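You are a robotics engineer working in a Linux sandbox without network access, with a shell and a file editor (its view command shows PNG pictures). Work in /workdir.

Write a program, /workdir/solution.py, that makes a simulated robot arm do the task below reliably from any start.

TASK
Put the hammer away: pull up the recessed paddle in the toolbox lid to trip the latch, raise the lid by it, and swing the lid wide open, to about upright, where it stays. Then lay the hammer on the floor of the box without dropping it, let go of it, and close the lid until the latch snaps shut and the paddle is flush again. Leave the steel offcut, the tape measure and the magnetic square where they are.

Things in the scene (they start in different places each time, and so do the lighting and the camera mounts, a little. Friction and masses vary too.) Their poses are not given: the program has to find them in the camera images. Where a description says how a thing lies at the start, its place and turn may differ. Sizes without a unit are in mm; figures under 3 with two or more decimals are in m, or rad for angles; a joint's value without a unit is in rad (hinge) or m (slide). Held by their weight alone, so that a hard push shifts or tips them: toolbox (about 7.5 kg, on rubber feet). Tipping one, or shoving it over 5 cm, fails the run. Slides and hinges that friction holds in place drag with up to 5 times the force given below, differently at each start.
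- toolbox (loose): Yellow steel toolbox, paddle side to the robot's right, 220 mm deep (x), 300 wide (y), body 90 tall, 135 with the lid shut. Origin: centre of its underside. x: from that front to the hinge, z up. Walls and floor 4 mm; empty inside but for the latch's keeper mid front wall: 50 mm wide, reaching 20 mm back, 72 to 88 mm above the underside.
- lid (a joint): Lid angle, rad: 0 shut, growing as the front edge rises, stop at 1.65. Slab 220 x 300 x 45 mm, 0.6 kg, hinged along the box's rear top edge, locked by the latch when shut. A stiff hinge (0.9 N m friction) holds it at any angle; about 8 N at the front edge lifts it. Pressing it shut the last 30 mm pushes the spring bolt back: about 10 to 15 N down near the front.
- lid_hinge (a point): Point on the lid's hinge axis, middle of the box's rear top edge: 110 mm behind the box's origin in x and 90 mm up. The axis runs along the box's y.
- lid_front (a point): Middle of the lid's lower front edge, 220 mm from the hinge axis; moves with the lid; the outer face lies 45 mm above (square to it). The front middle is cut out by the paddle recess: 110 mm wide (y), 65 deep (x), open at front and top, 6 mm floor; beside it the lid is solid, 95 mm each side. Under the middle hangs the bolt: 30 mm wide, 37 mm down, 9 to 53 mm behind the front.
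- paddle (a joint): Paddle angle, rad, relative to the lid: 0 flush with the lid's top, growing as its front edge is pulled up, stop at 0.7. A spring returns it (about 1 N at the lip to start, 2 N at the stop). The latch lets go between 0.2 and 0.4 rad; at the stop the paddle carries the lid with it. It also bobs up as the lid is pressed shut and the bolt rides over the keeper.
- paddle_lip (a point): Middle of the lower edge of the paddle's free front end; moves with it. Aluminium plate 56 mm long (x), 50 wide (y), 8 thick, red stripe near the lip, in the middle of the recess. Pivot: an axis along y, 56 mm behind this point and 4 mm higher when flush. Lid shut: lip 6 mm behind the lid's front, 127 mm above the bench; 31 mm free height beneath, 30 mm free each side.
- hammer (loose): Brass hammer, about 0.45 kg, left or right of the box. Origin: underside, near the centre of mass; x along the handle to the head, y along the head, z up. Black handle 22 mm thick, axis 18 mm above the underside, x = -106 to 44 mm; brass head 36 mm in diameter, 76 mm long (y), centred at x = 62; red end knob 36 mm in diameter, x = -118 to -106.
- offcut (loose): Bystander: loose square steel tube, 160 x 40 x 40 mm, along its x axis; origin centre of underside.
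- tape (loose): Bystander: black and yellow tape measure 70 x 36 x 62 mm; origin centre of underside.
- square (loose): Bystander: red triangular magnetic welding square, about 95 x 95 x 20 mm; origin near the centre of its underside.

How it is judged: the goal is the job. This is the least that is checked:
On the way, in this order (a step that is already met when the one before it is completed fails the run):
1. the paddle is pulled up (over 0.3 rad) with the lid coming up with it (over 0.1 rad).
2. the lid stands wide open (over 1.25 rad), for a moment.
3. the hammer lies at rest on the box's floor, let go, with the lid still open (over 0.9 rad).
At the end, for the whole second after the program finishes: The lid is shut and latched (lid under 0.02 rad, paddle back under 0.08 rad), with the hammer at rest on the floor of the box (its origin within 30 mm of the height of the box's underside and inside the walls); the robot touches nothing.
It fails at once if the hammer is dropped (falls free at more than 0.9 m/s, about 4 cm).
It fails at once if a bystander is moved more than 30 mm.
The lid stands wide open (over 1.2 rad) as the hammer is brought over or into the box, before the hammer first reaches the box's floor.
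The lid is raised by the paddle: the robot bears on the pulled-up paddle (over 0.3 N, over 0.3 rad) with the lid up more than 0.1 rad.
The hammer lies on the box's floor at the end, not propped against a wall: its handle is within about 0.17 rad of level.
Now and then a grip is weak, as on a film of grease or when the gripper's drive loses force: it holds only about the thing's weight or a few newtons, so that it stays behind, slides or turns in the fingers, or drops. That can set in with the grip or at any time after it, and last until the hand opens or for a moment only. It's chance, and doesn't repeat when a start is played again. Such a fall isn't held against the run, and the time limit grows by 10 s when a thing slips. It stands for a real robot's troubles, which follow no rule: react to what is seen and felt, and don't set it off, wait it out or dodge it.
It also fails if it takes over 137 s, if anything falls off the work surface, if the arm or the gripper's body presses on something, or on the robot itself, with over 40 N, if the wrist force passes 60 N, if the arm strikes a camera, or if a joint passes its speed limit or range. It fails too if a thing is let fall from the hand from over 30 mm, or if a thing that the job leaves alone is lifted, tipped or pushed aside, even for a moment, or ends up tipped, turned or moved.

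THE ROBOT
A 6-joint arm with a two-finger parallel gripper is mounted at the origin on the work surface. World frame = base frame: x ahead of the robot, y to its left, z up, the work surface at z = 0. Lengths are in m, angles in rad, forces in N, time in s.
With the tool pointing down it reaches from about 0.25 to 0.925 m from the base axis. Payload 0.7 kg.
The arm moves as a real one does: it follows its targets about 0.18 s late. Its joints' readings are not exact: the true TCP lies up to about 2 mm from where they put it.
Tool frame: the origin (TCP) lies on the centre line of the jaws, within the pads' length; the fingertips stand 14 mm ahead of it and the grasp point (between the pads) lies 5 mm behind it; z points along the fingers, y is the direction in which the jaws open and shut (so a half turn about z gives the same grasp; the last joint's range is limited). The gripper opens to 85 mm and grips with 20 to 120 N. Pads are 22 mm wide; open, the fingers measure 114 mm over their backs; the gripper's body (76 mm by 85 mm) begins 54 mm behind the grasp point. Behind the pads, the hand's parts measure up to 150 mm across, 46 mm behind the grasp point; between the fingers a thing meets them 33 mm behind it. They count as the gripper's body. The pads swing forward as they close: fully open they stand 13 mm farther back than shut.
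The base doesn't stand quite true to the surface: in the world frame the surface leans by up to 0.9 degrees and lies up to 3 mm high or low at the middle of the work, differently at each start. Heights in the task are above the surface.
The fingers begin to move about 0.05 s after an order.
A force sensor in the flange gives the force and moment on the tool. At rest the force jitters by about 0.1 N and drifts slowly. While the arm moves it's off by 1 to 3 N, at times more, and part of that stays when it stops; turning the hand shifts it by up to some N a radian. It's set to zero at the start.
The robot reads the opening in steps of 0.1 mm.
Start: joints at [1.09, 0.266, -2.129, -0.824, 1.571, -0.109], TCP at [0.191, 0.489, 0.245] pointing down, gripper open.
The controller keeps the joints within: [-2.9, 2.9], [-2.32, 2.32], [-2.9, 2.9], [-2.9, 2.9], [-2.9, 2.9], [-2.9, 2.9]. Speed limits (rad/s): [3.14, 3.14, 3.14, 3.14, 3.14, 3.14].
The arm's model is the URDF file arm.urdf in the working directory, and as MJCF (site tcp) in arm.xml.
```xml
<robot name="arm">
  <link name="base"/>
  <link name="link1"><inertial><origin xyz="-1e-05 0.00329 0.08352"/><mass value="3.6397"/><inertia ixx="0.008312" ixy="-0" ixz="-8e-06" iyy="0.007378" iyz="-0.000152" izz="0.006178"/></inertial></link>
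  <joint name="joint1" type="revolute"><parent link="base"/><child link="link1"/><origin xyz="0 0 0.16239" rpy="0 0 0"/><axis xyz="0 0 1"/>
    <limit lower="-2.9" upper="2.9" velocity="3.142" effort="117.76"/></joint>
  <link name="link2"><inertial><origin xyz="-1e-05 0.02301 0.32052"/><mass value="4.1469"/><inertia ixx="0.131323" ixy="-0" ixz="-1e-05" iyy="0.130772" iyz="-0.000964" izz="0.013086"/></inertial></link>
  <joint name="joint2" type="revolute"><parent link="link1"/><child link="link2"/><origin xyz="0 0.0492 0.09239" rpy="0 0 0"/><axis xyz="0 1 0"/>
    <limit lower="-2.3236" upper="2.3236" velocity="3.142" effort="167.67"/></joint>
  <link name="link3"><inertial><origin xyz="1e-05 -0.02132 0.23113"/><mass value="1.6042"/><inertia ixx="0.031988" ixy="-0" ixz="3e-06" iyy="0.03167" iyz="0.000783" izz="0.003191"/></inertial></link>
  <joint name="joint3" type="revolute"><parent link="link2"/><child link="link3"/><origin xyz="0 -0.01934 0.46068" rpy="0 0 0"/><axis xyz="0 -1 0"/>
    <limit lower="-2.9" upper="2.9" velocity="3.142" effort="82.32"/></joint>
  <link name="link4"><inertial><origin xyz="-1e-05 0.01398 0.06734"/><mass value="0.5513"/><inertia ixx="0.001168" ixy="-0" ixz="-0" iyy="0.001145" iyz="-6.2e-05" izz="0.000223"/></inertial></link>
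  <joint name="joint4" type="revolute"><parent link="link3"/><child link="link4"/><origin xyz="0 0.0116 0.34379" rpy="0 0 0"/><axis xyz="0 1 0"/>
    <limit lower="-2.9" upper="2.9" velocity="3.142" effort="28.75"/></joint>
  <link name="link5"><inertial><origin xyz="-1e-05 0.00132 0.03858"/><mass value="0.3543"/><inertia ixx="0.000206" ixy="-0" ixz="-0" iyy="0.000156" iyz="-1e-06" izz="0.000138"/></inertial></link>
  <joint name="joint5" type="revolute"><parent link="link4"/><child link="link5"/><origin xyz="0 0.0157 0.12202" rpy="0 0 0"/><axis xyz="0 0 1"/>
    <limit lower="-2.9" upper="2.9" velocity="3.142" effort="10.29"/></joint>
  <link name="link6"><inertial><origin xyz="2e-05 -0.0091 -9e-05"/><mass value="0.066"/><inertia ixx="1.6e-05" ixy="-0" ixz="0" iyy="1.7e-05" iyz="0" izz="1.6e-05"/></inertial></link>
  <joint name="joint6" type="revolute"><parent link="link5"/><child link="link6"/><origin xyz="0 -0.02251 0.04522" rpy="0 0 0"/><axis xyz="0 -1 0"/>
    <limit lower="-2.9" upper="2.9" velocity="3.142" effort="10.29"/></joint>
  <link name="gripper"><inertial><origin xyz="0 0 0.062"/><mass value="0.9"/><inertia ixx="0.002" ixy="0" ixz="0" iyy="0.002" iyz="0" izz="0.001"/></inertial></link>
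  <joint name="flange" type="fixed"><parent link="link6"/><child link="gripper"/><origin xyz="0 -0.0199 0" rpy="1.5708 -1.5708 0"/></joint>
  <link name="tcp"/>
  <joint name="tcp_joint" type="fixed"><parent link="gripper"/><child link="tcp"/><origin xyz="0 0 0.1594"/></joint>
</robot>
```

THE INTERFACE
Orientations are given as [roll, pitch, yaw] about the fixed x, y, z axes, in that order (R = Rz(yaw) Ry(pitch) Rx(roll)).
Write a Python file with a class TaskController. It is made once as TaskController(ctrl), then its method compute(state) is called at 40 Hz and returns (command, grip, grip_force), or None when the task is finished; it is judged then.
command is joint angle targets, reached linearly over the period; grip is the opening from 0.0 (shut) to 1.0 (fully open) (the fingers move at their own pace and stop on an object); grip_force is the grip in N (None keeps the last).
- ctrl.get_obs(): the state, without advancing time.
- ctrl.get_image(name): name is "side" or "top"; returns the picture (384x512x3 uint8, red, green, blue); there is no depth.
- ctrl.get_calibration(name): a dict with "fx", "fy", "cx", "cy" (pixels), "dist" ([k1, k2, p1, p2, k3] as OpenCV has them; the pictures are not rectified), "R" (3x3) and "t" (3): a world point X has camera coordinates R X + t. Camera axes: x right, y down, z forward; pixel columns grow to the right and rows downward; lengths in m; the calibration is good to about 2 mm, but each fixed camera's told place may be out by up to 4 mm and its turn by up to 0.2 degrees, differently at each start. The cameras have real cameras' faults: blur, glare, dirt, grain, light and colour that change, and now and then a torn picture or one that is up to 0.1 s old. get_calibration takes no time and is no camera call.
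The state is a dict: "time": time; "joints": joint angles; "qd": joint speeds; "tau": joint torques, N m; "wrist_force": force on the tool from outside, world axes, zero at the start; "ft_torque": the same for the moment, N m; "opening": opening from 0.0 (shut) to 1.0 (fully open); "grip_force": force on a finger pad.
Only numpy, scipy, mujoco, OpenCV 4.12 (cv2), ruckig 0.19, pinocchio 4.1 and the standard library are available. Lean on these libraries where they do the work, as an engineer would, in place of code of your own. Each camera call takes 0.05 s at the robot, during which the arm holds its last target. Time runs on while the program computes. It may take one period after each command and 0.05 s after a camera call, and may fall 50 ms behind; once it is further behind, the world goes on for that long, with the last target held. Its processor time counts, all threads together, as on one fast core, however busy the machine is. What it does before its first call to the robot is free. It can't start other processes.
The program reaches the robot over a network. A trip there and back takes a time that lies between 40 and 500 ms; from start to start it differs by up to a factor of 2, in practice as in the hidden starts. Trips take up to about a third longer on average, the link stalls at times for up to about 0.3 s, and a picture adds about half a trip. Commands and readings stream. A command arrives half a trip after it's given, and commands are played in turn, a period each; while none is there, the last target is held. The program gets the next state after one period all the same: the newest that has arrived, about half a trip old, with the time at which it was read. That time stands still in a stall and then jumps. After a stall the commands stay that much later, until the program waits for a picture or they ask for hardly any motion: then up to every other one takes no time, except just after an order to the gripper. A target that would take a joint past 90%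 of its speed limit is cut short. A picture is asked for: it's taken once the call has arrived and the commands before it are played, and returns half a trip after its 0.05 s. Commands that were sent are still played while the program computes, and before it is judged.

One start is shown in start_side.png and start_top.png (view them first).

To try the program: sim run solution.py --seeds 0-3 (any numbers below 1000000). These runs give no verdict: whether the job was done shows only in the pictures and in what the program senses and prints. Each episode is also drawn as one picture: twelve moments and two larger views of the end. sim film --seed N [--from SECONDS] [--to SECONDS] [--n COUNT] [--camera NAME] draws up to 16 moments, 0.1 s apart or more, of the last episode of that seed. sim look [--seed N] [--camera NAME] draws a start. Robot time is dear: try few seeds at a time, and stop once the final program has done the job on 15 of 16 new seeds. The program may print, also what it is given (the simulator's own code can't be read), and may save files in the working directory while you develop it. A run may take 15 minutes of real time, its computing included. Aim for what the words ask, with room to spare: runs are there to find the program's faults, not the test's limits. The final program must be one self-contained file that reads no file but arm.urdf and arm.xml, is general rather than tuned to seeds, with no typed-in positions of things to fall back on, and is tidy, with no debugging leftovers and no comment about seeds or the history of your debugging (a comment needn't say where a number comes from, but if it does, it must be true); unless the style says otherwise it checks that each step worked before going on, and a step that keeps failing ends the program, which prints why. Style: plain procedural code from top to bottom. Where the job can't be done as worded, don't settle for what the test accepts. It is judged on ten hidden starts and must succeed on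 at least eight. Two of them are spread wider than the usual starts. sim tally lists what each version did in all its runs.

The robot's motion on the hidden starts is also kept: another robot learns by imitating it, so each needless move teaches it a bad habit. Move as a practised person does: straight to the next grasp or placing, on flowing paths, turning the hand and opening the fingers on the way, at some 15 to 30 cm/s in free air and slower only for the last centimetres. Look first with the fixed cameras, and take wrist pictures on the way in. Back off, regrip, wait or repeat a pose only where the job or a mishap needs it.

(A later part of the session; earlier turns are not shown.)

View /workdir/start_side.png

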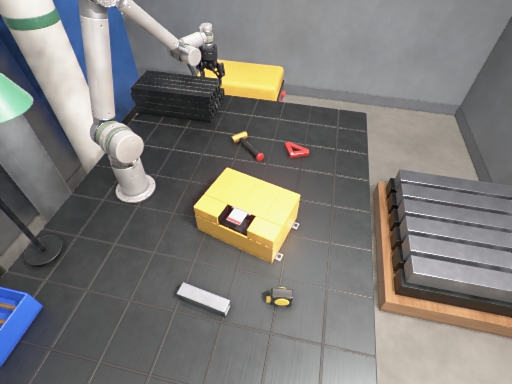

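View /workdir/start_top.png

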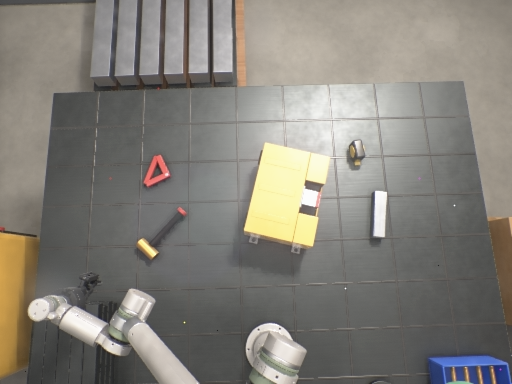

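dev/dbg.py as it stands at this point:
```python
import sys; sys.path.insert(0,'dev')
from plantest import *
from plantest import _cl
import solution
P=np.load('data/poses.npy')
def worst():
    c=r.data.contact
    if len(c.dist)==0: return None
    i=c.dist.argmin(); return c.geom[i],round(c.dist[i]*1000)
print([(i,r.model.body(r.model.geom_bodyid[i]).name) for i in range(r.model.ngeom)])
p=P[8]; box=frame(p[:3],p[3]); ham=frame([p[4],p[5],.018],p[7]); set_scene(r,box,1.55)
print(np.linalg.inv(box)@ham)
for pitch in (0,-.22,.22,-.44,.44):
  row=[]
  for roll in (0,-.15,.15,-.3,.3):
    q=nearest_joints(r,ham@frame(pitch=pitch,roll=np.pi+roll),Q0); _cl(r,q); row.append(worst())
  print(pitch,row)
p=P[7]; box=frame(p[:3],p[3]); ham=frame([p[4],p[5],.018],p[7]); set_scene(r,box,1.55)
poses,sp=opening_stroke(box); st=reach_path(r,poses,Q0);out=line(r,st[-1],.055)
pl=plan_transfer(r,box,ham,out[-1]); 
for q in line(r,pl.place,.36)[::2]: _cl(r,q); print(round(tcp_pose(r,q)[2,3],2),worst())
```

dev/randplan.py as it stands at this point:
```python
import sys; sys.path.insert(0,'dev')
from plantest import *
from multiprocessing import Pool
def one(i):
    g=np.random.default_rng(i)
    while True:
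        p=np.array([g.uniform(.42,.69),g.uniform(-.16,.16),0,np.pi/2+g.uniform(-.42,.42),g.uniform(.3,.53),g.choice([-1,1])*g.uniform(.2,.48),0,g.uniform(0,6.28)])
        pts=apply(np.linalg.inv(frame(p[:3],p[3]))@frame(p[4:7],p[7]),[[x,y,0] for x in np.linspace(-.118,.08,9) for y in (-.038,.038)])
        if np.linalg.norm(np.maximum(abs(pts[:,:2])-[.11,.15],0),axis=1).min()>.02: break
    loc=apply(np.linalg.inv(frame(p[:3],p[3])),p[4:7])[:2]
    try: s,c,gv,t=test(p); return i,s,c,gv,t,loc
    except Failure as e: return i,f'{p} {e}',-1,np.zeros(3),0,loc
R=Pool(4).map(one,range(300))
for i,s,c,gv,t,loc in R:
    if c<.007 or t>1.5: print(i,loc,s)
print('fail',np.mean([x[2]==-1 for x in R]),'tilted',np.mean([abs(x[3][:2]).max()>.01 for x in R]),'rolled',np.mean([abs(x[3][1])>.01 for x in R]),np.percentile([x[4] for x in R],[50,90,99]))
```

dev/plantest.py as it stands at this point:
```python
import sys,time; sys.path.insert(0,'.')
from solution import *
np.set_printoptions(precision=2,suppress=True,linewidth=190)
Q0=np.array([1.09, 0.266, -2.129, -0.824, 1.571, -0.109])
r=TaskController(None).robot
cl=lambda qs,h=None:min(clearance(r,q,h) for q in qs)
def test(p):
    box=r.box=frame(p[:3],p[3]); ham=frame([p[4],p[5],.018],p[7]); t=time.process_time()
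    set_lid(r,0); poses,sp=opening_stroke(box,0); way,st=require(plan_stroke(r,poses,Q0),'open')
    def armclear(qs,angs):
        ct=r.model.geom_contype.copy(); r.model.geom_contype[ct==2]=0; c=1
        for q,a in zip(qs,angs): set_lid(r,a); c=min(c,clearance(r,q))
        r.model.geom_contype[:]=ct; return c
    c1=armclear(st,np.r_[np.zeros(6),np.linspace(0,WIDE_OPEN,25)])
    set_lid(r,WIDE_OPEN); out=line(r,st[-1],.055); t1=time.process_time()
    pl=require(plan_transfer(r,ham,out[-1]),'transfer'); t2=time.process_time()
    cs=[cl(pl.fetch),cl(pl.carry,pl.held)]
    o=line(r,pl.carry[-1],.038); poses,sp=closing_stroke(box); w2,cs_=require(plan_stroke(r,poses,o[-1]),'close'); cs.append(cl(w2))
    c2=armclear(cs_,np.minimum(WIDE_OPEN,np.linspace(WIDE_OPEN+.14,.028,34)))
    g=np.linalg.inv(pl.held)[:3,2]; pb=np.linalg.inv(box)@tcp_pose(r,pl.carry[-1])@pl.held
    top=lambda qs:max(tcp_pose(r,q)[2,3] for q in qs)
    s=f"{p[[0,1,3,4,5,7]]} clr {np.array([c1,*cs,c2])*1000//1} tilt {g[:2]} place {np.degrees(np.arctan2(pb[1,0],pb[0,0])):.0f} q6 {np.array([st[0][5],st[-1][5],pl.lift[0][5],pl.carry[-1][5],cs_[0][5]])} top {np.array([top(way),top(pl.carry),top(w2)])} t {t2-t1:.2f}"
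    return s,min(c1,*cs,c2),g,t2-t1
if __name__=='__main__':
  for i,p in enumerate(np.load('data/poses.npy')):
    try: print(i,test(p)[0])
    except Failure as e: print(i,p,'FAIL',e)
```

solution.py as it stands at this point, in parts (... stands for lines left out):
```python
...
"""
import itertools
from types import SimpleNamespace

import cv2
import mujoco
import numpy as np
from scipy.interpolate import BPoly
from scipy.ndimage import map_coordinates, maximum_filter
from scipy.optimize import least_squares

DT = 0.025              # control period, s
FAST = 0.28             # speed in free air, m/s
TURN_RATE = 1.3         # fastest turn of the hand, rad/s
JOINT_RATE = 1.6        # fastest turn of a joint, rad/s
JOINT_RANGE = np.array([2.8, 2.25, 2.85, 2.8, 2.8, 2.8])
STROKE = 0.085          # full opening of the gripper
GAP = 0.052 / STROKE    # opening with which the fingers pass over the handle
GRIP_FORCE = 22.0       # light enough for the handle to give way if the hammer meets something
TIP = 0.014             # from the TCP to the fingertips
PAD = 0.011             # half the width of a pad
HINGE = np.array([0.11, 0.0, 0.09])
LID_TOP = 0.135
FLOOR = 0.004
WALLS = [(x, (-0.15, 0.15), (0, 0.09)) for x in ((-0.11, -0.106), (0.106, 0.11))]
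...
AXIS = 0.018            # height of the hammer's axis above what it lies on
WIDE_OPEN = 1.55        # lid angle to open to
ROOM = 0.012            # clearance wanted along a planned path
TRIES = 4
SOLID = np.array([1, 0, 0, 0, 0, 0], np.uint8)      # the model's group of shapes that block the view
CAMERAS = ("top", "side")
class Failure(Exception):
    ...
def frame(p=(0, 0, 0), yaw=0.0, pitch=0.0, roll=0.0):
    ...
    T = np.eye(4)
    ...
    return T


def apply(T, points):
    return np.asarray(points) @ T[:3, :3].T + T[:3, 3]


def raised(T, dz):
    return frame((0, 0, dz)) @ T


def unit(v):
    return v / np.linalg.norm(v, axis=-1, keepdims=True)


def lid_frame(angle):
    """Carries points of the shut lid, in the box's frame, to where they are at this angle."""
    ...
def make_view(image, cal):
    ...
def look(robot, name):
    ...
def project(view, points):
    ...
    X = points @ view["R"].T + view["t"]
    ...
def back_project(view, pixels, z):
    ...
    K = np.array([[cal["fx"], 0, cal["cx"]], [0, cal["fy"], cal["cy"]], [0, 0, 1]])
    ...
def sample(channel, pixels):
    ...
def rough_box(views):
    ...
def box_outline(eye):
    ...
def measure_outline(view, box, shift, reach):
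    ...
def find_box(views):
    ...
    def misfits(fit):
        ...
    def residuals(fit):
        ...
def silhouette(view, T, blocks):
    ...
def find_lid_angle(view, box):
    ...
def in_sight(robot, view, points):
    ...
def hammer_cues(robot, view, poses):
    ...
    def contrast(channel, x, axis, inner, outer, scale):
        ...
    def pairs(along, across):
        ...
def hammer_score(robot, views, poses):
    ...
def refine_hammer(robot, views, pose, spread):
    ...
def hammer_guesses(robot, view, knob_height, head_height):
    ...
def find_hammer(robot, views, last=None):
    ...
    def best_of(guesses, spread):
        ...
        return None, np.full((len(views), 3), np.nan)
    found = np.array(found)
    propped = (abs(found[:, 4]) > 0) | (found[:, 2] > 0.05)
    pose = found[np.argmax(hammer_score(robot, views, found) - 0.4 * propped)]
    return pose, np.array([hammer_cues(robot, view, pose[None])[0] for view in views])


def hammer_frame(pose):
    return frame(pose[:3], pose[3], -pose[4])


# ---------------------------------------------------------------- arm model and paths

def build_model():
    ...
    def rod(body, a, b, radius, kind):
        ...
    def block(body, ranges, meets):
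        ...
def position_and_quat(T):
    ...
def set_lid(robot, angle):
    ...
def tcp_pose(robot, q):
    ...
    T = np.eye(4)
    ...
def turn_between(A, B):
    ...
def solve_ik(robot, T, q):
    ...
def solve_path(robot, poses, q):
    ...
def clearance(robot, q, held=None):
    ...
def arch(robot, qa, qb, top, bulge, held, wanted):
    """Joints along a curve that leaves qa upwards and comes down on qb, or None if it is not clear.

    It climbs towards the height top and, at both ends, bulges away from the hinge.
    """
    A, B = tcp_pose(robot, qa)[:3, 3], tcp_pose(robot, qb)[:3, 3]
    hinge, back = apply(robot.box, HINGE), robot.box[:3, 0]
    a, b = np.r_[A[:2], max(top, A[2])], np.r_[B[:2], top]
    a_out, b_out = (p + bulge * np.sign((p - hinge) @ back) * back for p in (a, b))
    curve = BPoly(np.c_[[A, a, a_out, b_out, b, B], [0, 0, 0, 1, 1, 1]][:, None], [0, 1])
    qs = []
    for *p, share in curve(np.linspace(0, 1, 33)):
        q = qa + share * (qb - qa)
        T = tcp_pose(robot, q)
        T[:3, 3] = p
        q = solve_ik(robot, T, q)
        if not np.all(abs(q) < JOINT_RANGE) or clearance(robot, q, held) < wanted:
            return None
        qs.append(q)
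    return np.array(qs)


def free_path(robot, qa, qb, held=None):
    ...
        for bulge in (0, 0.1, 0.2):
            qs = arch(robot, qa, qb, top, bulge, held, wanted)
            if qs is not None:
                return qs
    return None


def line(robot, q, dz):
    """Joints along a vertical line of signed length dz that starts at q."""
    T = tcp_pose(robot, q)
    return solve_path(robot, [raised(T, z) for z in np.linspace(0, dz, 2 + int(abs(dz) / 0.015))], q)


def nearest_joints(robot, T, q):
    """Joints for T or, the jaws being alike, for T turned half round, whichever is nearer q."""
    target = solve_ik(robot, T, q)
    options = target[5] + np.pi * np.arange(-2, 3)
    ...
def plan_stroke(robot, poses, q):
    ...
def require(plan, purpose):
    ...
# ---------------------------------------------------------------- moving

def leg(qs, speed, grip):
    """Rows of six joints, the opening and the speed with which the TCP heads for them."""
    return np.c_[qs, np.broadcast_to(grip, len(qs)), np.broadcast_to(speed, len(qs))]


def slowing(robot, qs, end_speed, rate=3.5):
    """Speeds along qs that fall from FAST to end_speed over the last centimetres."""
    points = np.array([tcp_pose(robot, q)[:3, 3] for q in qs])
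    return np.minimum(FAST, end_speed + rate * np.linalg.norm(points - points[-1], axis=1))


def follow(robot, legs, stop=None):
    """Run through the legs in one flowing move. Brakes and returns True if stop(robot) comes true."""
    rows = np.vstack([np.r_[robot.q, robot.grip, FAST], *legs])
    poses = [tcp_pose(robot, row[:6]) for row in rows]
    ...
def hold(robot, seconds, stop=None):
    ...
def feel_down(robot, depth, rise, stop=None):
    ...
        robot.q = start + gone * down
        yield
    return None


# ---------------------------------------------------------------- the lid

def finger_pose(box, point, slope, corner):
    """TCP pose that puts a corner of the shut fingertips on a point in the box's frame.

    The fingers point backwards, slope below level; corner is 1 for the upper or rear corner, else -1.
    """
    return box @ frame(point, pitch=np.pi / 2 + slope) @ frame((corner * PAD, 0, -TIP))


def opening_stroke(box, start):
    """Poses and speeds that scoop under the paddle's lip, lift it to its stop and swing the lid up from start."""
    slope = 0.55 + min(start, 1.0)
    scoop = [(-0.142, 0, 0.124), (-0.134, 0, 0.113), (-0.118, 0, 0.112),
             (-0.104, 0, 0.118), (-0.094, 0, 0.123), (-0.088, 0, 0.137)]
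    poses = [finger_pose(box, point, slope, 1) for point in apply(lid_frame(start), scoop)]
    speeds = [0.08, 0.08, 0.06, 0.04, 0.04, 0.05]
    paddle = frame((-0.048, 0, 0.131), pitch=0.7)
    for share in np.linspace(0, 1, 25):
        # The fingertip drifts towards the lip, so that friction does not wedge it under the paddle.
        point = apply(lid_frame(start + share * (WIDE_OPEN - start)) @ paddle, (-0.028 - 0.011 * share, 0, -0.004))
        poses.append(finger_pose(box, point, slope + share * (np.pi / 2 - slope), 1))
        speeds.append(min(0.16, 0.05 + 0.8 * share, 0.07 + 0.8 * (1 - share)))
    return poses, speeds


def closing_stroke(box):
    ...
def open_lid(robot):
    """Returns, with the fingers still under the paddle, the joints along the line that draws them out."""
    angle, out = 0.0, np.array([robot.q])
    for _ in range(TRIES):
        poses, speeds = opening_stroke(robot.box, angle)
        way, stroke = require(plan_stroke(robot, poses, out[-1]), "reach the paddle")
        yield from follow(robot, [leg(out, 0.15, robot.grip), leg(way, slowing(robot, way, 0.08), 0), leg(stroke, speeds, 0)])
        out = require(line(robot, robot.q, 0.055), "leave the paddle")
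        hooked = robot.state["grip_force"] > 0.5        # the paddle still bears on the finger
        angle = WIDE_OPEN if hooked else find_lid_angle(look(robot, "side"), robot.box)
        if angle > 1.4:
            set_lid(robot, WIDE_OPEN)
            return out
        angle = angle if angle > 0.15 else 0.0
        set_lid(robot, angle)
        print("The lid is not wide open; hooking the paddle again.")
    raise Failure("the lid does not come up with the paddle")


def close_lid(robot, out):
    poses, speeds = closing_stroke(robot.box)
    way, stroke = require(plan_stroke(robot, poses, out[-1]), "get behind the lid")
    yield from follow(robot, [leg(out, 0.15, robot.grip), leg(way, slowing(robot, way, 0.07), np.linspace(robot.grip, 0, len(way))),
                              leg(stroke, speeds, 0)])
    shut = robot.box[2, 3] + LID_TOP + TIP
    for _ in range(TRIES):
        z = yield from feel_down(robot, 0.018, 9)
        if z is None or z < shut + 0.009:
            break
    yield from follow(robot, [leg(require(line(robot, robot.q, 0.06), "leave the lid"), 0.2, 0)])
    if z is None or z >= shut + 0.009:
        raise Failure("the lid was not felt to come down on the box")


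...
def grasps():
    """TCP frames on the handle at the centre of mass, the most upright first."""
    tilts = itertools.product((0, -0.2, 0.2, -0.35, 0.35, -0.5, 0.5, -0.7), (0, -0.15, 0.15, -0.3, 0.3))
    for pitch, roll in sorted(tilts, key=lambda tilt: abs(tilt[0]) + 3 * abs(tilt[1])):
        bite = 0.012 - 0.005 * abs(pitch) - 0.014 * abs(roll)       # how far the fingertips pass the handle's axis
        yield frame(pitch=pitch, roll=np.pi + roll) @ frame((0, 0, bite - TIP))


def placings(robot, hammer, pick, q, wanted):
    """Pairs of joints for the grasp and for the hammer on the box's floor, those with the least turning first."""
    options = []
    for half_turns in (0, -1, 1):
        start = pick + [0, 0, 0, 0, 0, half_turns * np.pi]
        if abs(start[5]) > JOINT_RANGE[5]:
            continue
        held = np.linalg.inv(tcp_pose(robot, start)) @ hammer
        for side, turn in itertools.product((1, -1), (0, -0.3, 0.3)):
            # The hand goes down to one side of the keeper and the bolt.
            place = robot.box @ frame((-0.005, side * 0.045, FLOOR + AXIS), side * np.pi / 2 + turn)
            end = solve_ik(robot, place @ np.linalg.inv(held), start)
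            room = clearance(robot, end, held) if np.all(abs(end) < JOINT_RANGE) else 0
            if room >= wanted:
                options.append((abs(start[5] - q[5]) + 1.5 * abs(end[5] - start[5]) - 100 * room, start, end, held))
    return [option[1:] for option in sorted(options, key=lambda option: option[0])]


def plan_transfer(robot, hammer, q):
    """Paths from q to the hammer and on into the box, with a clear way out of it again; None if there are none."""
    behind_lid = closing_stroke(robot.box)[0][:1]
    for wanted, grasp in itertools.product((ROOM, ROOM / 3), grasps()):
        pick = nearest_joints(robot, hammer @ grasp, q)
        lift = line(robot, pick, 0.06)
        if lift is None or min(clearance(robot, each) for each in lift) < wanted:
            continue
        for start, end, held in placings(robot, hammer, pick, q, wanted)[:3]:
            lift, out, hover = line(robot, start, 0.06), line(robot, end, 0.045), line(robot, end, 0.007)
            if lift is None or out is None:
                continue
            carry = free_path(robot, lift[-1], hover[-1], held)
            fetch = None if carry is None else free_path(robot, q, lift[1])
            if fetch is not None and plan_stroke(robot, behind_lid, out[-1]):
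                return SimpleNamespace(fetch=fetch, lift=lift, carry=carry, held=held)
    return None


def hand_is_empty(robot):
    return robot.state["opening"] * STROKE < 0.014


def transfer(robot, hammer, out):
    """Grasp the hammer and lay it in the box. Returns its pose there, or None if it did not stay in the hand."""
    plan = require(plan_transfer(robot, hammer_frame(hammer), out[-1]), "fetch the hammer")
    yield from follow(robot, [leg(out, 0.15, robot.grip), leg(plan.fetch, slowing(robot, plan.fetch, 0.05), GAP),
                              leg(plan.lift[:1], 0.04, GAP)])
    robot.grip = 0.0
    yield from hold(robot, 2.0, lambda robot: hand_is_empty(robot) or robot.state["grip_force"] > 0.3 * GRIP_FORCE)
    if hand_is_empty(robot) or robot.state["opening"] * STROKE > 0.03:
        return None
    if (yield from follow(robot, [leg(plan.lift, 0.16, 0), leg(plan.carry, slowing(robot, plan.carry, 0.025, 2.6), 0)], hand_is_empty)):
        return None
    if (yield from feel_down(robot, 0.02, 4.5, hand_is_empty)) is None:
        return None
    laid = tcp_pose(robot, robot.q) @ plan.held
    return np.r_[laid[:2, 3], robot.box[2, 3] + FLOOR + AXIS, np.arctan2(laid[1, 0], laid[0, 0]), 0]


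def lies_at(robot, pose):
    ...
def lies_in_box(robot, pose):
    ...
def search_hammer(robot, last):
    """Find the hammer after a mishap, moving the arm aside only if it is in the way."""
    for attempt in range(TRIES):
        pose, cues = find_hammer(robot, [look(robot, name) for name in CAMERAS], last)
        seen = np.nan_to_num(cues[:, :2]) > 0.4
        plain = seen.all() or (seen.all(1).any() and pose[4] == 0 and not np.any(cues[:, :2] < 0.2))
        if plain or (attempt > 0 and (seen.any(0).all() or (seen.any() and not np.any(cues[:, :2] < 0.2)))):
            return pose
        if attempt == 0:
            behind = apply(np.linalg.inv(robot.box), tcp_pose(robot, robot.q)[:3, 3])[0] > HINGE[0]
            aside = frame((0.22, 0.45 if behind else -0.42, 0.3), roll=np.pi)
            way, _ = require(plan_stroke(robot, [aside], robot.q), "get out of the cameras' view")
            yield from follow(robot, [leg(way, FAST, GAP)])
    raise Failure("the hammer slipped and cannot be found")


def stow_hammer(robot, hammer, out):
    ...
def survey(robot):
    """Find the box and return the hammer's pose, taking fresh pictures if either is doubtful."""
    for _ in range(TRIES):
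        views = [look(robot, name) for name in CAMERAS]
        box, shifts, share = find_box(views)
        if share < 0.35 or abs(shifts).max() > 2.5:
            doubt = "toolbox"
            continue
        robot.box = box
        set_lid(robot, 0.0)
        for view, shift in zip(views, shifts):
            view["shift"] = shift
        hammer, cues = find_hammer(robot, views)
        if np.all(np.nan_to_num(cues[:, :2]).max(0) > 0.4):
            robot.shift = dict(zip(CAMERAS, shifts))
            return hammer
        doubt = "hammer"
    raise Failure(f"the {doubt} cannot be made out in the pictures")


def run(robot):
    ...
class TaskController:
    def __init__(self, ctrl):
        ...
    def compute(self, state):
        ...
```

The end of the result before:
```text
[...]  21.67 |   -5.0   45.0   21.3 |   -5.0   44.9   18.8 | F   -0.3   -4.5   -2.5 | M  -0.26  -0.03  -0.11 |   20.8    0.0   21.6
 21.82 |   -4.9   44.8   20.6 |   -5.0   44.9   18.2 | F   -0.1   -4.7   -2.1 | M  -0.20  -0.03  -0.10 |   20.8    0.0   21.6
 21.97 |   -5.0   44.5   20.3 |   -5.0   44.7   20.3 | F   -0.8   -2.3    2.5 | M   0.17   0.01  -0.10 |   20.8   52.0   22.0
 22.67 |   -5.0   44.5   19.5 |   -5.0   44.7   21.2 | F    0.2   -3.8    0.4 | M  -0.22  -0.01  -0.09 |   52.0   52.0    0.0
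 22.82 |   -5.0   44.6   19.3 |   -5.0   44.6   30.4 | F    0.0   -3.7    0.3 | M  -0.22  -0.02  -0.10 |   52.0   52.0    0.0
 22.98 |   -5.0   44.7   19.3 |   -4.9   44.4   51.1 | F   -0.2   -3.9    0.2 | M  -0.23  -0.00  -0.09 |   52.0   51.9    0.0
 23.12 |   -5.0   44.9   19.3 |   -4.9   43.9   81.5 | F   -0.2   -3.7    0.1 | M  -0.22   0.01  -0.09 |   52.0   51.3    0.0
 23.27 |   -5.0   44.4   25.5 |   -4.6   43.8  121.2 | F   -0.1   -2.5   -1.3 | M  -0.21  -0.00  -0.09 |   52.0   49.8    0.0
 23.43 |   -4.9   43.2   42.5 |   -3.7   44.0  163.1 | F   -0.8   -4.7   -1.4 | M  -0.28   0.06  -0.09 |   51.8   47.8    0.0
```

```bash
cd /workdir; cat > dev/realclr.py <<'E'
import sys,pickle; sys.path.insert(0,'.')
from solution import *
r=TaskController(None).robot
for s in sys.argv[1:]:
    L=pickle.load(open(f'logs/s{s}.pkl','rb')); R=np.array(L['rows']); r.box=L['box']; inv=np.linalg.inv(r.box); set_lid(r,1.55)
    P=np.array([apply(inv,tcp_pose(r,q)[:3,3]) for q in R[:,1:7]])
    w=R[:,19]*85; held=np.nonzero((w>18)&(w<24)&(R[:,20]==0)&(R[:,21]>10))[0]; held=held[R[held,0]>9]
    i,j=held[0],held[-1]; T=tcp_pose(r,R[i+8,1:7]); h=frame(T[:3,3]*[1,1,0]+[0,0,.018],np.arctan2(T[1,1],T[0,1])+np.pi/2)
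    res=[]
    for flip in (0,np.pi):
        H=np.linalg.inv(T)@h@frame(yaw=flip); res.append(np.array([clearance(r,q,H) for q in R[i:j,1:7]]))
    c=max(res,key=lambda c:c[-1]); k=c.argmin()
    f=np.nonzero((w[:i]>45)&(R[:i,0]>6))[0]; cf=np.array([clearance(r,q) for q in R[f,1:7]])
    e=j+np.nonzero((P[j:,0]>.17))[0][0]; ce=np.array([clearance(r,q) for q in R[j:e,1:7]])
    print(s,'fetch %.0f'%(cf.min()*1e3),'carry %.0f'%(c.min()*1e3),(P[i+k]*1e3).round(),'exit %.0f'%(ce.min()*1e3),(P[j+ce.argmin()]*1e3).round())
E
python dev/realclr.py 2 5 6 7 8
cat > dev/dbg.py <<'E'
import sys; sys.path.insert(0,'dev')
from plantest import *
for p in ([0.52,0.07,0,1.42,0.52,0.33,0,1.3],[0.49,0.01,0,1.79,0.45,0.21,0,3.29],[0.6,-0.01,0,1.57,0.47,0.22,0,2.61],[0.58,0.05,0,1.61,0.36,0.28,0,2.18],[0.62,0.07,0,1.76,0.49,0.27,0,4.49]):
    r.box=frame(p[:3],p[3]); ham=frame([p[4],p[5],.018],p[7]); set_lid(r,1.55); print((np.linalg.inv(r.box)@ham)[:2].ravel()[[0,4,3,7]])
    for pitch in (-.85,-.7,-.5,-.35,0,.35,.5,.65):
        row=[]
        for roll in (-.45,-.3,-.15,0,.15,.3,.45):
            q=nearest_joints(r,ham@frame(pitch=pitch,roll=np.pi+roll),Q0); l=line(r,q,.06)
            row.append('  --   ' if l is None else '%4.0f/%2d'%(cl(l)*1e3,len(placings(r,ham,q,Q0,.004))))
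        print(pitch,'\t',*row)
p=[0.67,-0.14,0,1.93]; r.box=frame(p[:3],p[3]); set_lid(r,0); q=Q0
for T in opening_stroke(r.box,0)[0][::4]: q=solve_ik(r,T,q); print(q,clearance(r,q))
E
python dev/dbg.py
```

```text
2 fetch 18 carry 6 [-46.  25. 116.] exit 16 [-5. 44. 27.]
5 fetch 24 carry 8 [  9.  86. 324.] exit 11 [ 72.  63. 334.]
6 fetch 21 carry 0 [267.  29. 339.] exit 11 [ -5. -48.  25.]
7 fetch 15 carry 10 [-39.  45. 115.] exit 11 [ -4.  48. 263.]
8 fetch 8 carry 8 [ -3. -41. 268.] exit 11 [ -9. -45. 165.]
[ 0.99 -0.12  0.26  0.04]
-0.85 	  -92/ 0  -73/ 1  -59/ 1  -54/ 2  -52/ 2  -53/ 1  -58/ 1
-0.7 	  -61/ 0  -70/ 0  -78/ 1  -74/ 2  -72/ 2  -73/ 2  -76/ 2
-0.5 	  -23/ 0  -40/ 0  -58/ 2  -70/ 4  -68/ 4  -69/ 2  -72/ 0
-0.35 	   -2/ 0  -22/ 1  -40/ 3  -55/ 4  -69/ 4  -75/ 2  -70/ 0
0 	   -1/ 0  -13/ 2  -28/ 6  -47/ 7  -69/ 6  -94/ 1  -87/ 0
0.35 	  -13/ 2  -28/ 4  -42/ 7  -40/ 7  -39/ 7  -38/ 3  -37/ 1
0.5 	   -2/ 0  -16/ 3  -13/ 6  -10/ 7   -8/ 5   -8/ 5   -9/ 0
0.65 	    8/ 0   10/ 0   16/ 0   21/ 0   22/ 0   22/ 0   19/ 0
[ 0.07  1.    0.2  -0.  ]
-0.85 	  -66/ 0  -57/ 1  -73/ 0  -71/ 1  -57/ 1  -32/ 0   -8/ 0
-0.7 	  -65/ 0  -60/ 0  -70/ 0  -67/ 1  -58/ 1  -34/ 0  -11/ 0
-0.5 	  -63/ 0  -69/ 0  -76/ 2  -72/ 1  -59/ 1  -37/ 0  -15/ 0
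-0.35 	  -62/ 0  -66/ 1  -84/ 2  -81/ 2  -60/ 2  -39/ 0  -18/ 0
0 	  -59/ 0  -59/ 1  -32/ 3  -32/ 4  -44/ 4  -40/ 1  -23/ 0
0.35 	  -61/ 1  -54/ 2  -45/ 3  -30/ 3  -10/ 4   -4/ 3   -9/ 2
0.5 	  -63/ 0  -51/ 1  -52/ 2  -26/ 1  -10/ 1   -3/ 1    4/ 0
0.65 	   --      --      --      --     -14/ 0   -9/ 0   -3/ 0
[0.51 0.86 0.23 0.13]
-0.85 	  -70/ 0  -58/ 1  -70/ 1  -59/ 1  -78/ 1  -75/ 1  -60/ 0
-0.7 	  -64/ 0  -60/ 0  -76/ 1  -43/ 1  -63/ 1  -71/ 1  -56/ 0
-0.5 	  -55/ 0  -74/ 0  -54/ 4  -26/ 4  -26/ 3  -55/ 1  -50/ 0
-0.35 	  -62/ 0  -67/ 2  -35/ 4  -11/ 4   -1/ 3  -31/ 1  -38/ 0
0 	  -21/ 0   -9/ 1    3/ 6    7/ 7   16/ 6   22/ 2   -0/ 0
0.35 	    2/ 1   11/ 2   16/ 4   21/ 7   24/ 7   24/ 4   24/ 2
0.5 	   --       2/ 2   20/ 4   24/ 5   24/ 6   24/ 4   24/ 0
0.65 	   --     -26/ 0   -2/ 0   23/ 0   24/ 0   24/ 0   24/ 0
[0.84 0.54 0.24 0.21]
-0.85 	   -2/ 0   -5/ 1  -25/ 1  -51/ 1  -72/ 2  -66/ 1  -38/ 0
-0.7 	    3/ 0    4/ 0  -18/ 1  -52/ 1  -69/ 2  -43/ 1  -22/ 0
-0.5 	   10/ 0   17/ 1   -7/ 3  -42/ 4  -32/ 3   -8/ 1    2/ 0
-0.35 	   14/ 0   24/ 1   13/ 3  -18/ 4   -1/ 3   15/ 1   17/ 0
0 	   24/ 0   24/ 1   24/ 5   24/ 7   24/ 6   24/ 2   24/ 0
0.35 	   18/ 1   24/ 2   24/ 5   24/ 6   24/ 6   24/ 4   24/ 2
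0.5 	    9/ 0   24/ 3   24/ 5   24/ 6   24/ 5   24/ 4   24/ 0
0.65 	   -3/ 0   24/ 0   24/ 0   24/ 0   24/ 0   24/ 0   24/ 0
[-0.92  0.4   0.22  0.09]
-0.85 	   11/ 0   23/ 1   24/ 1   24/ 1   24/ 1   24/ 1   24/ 0
-0.7 	   -9/ 0    2/ 0   11/ 1   20/ 1   24/ 1   24/ 1   24/ 0
-0.5 	  -36/ 0  -27/ 0  -14/ 4    2/ 5   18/ 3   24/ 1   24/ 0
-0.35 	  -57/ 0  -45/ 1  -29/ 4   -1/ 5   24/ 3   24/ 1   24/ 0
0 	  -31/ 0   -7/ 1    6/ 6   21/ 7   24/ 6   24/ 1   24/ 0
0.35 	  -70/ 1  -76/ 2  -63/ 5  -48/ 7  -22/ 7   -5/ 4    1/ 1
0.5 	  -60/ 0  -56/ 2  -64/ 5  -60/ 6  -34/ 6  -21/ 3  -22/ 0
0.65 	  -73/ 0  -70/ 0  -65/ 0  -58/ 0  -50/ 0  -31/ 0  -48/ 0
[nan nan nan nan nan nan] 0.024
[nan nan nan nan nan nan] 0.024
[nan nan nan nan nan nan] 0.024
[nan nan nan nan nan nan] 0.024
[nan nan nan nan nan nan] 0.024
[nan nan nan nan nan nan] 0.024
[nan nan nan nan nan nan] 0.024
[nan nan nan nan nan nan] 0.024
```

```bash
cd /workdir; python - <<'E'
s=open('solution.py').read()
def rep(a,b,n=1):
    global s
    assert s.count(a)>=1,a
    s=s.replace(a,b)
rep("GRIP_FORCE = 22.0 ","GRIP_FORCE = 20.0 ")
# arch
rep('''    for *p, share in curve(np.linspace(0, 1, 33)):
''','''    for *p, share in curve(np.interp(np.arange(41), [0, 10, 30, 40], [0, 0.15, 0.85, 1])):
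''')
rep('''        if not np.all(abs(q) < JOINT_RANGE) or clearance(robot, q, held) < wanted:
            return None
        qs.append(q)
    return np.array(qs)


def free_path''','''        lag = 0.01 * min(1, 6 * share, 6 * (1 - share))         # the arm cuts the corners a little
        if not np.all(abs(q) < JOINT_RANGE) or clearance(robot, q, held) < wanted + lag:
            return None
        qs.append(q)
    return np.array(qs)


def free_path''')
rep('''def line(robot, q, dz):
    """Joints along a vertical line of signed length dz that starts at q."""
    T = tcp_pose(robot, q)
    return solve_path(robot, [raised(T, z) for z in np.linspace(0, dz, 2 + int(abs(dz) / 0.015))], q)
''','''def line(robot, q, up, back=0.0):
    """Joints along a straight line from q that goes up, and back along the box's x axis; None if out of reach."""
    T, offset = tcp_pose(robot, q), back * robot.box[:3, 0] + [0, 0, up]
    return solve_path(robot, [frame(share * offset) @ T for share in np.linspace(0, 1, 5)], q)
''')
rep('''def raised(T, dz):
    return frame((0, 0, dz)) @ T


''','')
rep('''def slowing(robot, qs, end_speed, rate=3.5):
    """Speeds along qs that fall from FAST to end_speed over the last centimetres."""
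    points = np.array([tcp_pose(robot, q)[:3, 3] for q in qs])
    return np.minimum(FAST, end_speed + rate * np.linalg.norm(points - points[-1], axis=1))
''','''def approach(robot, qs, end_speed, grip):
    """A leg that slows from FAST to end_speed over its last centimetres, while the fingers go to grip."""
    qs = make_interp_spline(np.arange(len(qs)), qs)(np.linspace(0, len(qs) - 1, 4 * len(qs)))
    points = np.array([tcp_pose(robot, q)[:3, 3] for q in qs])
    left = np.linalg.norm(points - points[-1], axis=1)
    grips = np.interp(np.linspace(0, 1, len(qs)), [0.15, 0.5], [robot.grip, grip])
    return leg(qs, np.minimum(FAST, end_speed + 2.6 * left), grips)
''')
rep("import BPoly","import BPoly, make_interp_spline")
rep("leg(way, slowing(robot, way, 0.08), 0)","approach(robot, way, 0.09, 0)")
rep('''leg(way, slowing(robot, way, 0.07), np.linspace(robot.grip, 0, len(way))),
                              leg(stroke, speeds, 0)])''','''approach(robot, way, 0.09, 0), leg(stroke, speeds, 0)])''')
rep("leg(plan.fetch, slowing(robot, plan.fetch, 0.05), GAP)","approach(robot, plan.fetch, 0.06, GAP)")
rep("leg(plan.carry, slowing(robot, plan.carry, 0.025, 2.6), 0)","approach(robot, plan.carry, 0.012, 0)")
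rep("leg(way, FAST, GAP)","approach(robot, way, 0.15, GAP)")
# hook yaw
rep('''def finger_pose(box, point, slope, corner):''','''def finger_pose(box, point, slope, corner, yaw=0.0):''')
rep("frame(point, pitch=np.pi / 2 + slope)","frame(point, yaw, np.pi / 2 + slope)")
rep("def opening_stroke(box, start):","def opening_stroke(box, start, yaw):")
rep("finger_pose(box, point, slope, 1) for","finger_pose(box, point, slope, 1, yaw) for")
rep("slope + share * (np.pi / 2 - slope), 1))","slope + share * (np.pi / 2 - slope), 1, yaw * (1 - share)))")
rep('''        poses, speeds = opening_stroke(robot.box, angle)
        way, stroke = require(plan_stroke(robot, poses, out[-1]), "reach the paddle")
''','''        for yaw in (0, -0.2, 0.2, -0.35):       # square to the box unless that is out of reach
            poses, speeds = opening_stroke(robot.box, angle, yaw)
            plan = plan_stroke(robot, poses, out[-1])
            if plan:
                break
        way, stroke = require(plan, "reach the paddle")
''')
rep("JOINT_RANGE = np.array([2.8, 2.25, 2.85, 2.8, 2.8, 2.8])","JOINT_RANGE = np.array([2.8, 2.25, 2.85, 2.8, 2.8, 2.8])")
rep("-0.5, 0.5, -0.7)","-0.5, 0.5, -0.7, 0.62)")
rep('''        for side, turn in itertools.product((1, -1), (0, -0.3, 0.3)):
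            # The hand goes down to one side of the keeper and the bolt.
            place = robot.box @ frame((-0.005, side * 0.045, FLOOR + AXIS), side * np.pi / 2 + turn)
''','''        # Off centre, the hand goes down beside the keeper and the bolt.
        for side, (y, turn) in itertools.product((1, -1), ((0.045, 0), (0.045, -0.3), (0.045, 0.3), (0.005, 0))):
            place = robot.box @ frame((-0.005, side * y, FLOOR + AXIS), side * np.pi / 2 + turn)
''')
rep("- 100 * room, start","- 100 * room - 20 * y, start")
a=s.index("    for wanted, grasp in itertools.product((ROOM"); b=s.index("def hand_is_empty")
s=s[:a]+'''    for wanted, grasp in itertools.product((ROOM, ROOM / 3), grasps()):
        pick = nearest_joints(robot, hammer @ grasp, q)
        if not np.all(abs(pick) < JOINT_RANGE) or clearance(robot, pick) < wanted:
            continue
        for start, end, held in placings(robot, hammer, pick, q, wanted)[:3]:
            # A hammer that lies under the open lid's overhang is drawn out from under it on the way up.
            room = 0.8 * min(wanted, clearance(robot, start, held))
            lifts = (line(robot, start, up, back) for up, back in ((0.06, 0), (0.05, 0.05)))
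            lift = next((qs for qs in lifts if qs is not None and clearance(robot, qs[-1], held) >= wanted
                         and clearance(robot, qs[2], held) >= room), None)
            above, hover, out = line(robot, start, 0.015), line(robot, end, 0.006), line(robot, end, 0.045)
            if lift is None or above is None or out is None:
                continue
            carry = free_path(robot, lift[-1], hover[-1], held)
            fetch = None if carry is None else free_path(robot, q, above[-1])
            if fetch is not None and plan_stroke(robot, behind_lid, out[-1]):
                return SimpleNamespace(fetch=fetch, lift=lift, carry=carry, held=held)
    return None


'''+s[b:]
rep("a_out, b_out = (p + bulge","a_out, b_out = (p + bulge")
# stereo height
rep('''def hammer_frame(pose):''','''def adjust_height(robot, views, pose):
    """Allow for the bench's lean: the height that both cameras give, weighed against that of the box."""
    seen = refine_hammer(robot, views, pose, np.array([0.003, 0.003, 0.004, 0.02, 0]))
    return pose + 0.55 * (seen - pose)


def hammer_frame(pose):''')
rep('''            return hammer
        doubt''','''            return adjust_height(robot, views, hammer) if np.all(cues[:, :2] > 0.4) else hammer
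        doubt''')
open('solution.py','w').write(s)
s=open('dev/plantest.py').read()
rep("poses,sp=opening_stroke(box,0); way,st=require(plan_stroke(r,poses,Q0),'open')","way,st=require(next(filter(None,(plan_stroke(r,opening_stroke(box,0,y)[0],Q0) for y in (0,-.2,.2,-.35))),None),'open')")
open('dev/plantest.py','w').write(s)
E
python dev/plantest.py; OMP_NUM_THREADS=1 python dev/randplan.py
```

```text
0 [ 0.61  0.03  1.21  0.39 -0.22  3.39] clr [24. 23. 13. 19. 24.] tilt [ 0. -0.] place -107 q6 [ 1.11  2.11  2.25  0.59 -0.81] top [0.25 0.18 0.38] t 0.43
1 [ 0.67  0.08  1.9   0.43 -0.46  4.01] clr [24. 20. 10. 19. 24.] tilt [-0. -0.] place 107 q6 [0.56 1.51 1.36 2.52 1.68] top [0.25 0.18 0.38] t 0.42
2 [ 0.44 -0.08  1.27  0.41 -0.33  3.52] clr [24. 22. 13. 19. 24.] tilt [ 0. -0.] place -107 q6 [ 0.59  1.91  1.98  0.3  -1.11] top [0.25 0.18 0.38] t 0.41
3 [ 0.57 -0.04  1.63  0.42 -0.34  3.1 ] clr [24. 22. 12. 19. 24.] tilt [ 0. -0.] place 107 q6 [0.55 1.61 2.41 2.58 1.83] top [0.25 0.18 0.38] t 0.44
4 [ 0.53  0.03  1.26  0.46 -0.26  5.21] clr [24. 23. 13. 19. 24.] tilt [-0. -0.] place -107 q6 [ 0.9   2.09  0.46  0.53 -0.97] top [0.25 0.18 0.38] t 0.51
5 [ 0.65 -0.01  1.41  0.41  0.33  3.99] clr [24. 24. 13. 19. 24.] tilt [ 0. -0.] place 107 q6 [ 0.85  1.87 -0.28 -0.24 -1.06] top [0.25 0.41 0.38] t 0.64
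6 [ 0.47 -0.01  1.48  0.45  0.29  2.  ] clr [24. 20. 15. 16. 24.] tilt [-0.48 -0.  ] place 90 q6 [ 0.59  1.84  1.81 -0.07 -1.17] top [0.25 0.41 0.38] t 0.49
7 [ 0.57  0.07  1.37  0.45 -0.25  1.23] clr [24. 19. 13. 14. 24.] tilt [-0. -0.] place 73 q6 [ 0.93  2.04  1.29  0.53 -0.87] top [0.25 0.18 0.38] t 0.41
8 [0.53 0.1  1.78 0.42 0.35 0.61] clr [24. 14. 13. 13. 24.] tilt [ 0.2 -0. ] place -90 q6 [ 0.6   1.74 -0.03 -0.13 -1.27] top [0.25 0.37 0.38] t 0.61
9 [ 0.49 -0.03  1.77  0.48  0.4   2.99] clr [24. 20. 11. 14. 24.] tilt [ 0. -0.] place 73 q6 [ 0.42  1.51  0.76 -0.14 -1.45] top [0.25 0.41 0.38] t 0.66
10 [ 0.56  0.03  1.31  0.4  -0.38  0.85] clr [24. 21. 13. 14. 24.] tilt [-0.  0.] place 73 q6 [ 0.9   2.04  1.42  0.52 -1.02] top [0.25 0.18 0.38] t 0.43
11 [ 0.61 -0.05  1.22  0.33  0.36  4.66] clr [24. 24. 13. 19. 24.] tilt [ 0. -0.] place -107 q6 [ 0.94  1.99  2.34  0.46 -0.93] top [0.25 0.37 0.38] t 0.50
12 [ 0.46  0.15  1.34  0.5  -0.26  5.53] clr [24. 19. 16. 15. 24.] tilt [-0. -0.] place -90 q6 [ 1.    2.25  0.18  0.38 -0.84] top [0.25 0.18 0.38] t 0.33
13 [ 0.5  -0.    1.39  0.32 -0.32  2.39] clr [24. 23. 16. 15. 24.] tilt [ 0. -0.] place 90 q6 [ 0.69  1.93 -0.14  0.06 -1.1 ] top [0.25 0.14 0.38] t 0.27
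14 [ 0.5  -0.11  1.84  0.31  0.31  2.55] clr [24. 22. 13. 12. 24.] tilt [-0.2 -0. ] place 107 q6 [ 0.34  1.27  1.33 -1.02 -1.65] top [0.25 0.41 0.38] t 0.51
15 [ 0.61 -0.05  1.23  0.51  0.32  0.31] clr [24. 24. 16. 14. 24.] tilt [-0. -0.] place -90 q6 [ 0.93  1.98  0.16  0.15 -0.94] top [0.25 0.37 0.38] t 0.39
71 [ 0.21 -0.  ] [0.49 0.01 1.79 0.45 0.21 3.29] clr [24.  4.  4. 24. 24.] tilt [-0.46  0.3 ] place -73 q6 [0.45 1.58 0.37 2.63 1.76] top [0.25 0.41 0.38] t 0.54
80 [0.16 0.19] [0.63 0.08 0.   1.28 0.49 0.28 0.   3.82] the arm has no clear way to transfer
215 [0.11 0.22] [0.58 0.12 1.43 0.37 0.26 1.37] clr [24. 13. 12. 14. 24.] tilt [-0.19 -0.3 ] place -107 q6 [ 0.98  2.06 -0.76  0.57 -0.86] top [0.25 0.41 0.38] t 6.00
237 [ 0.27 -0.06] [ 0.48 -0.06  1.63  0.53  0.2   0.37] clr [24. 15.  5.  9. 24.] tilt [-0.47 -0.15] place -107 q6 [ 0.46  1.59 -0.04  0.05 -1.37] top [0.25 0.37 0.35] t 0.59
fail 0.0033333333333333335 tilted 0.18666666666666668 rolled 0.016666666666666666 [0.44 0.65 0.97]
```

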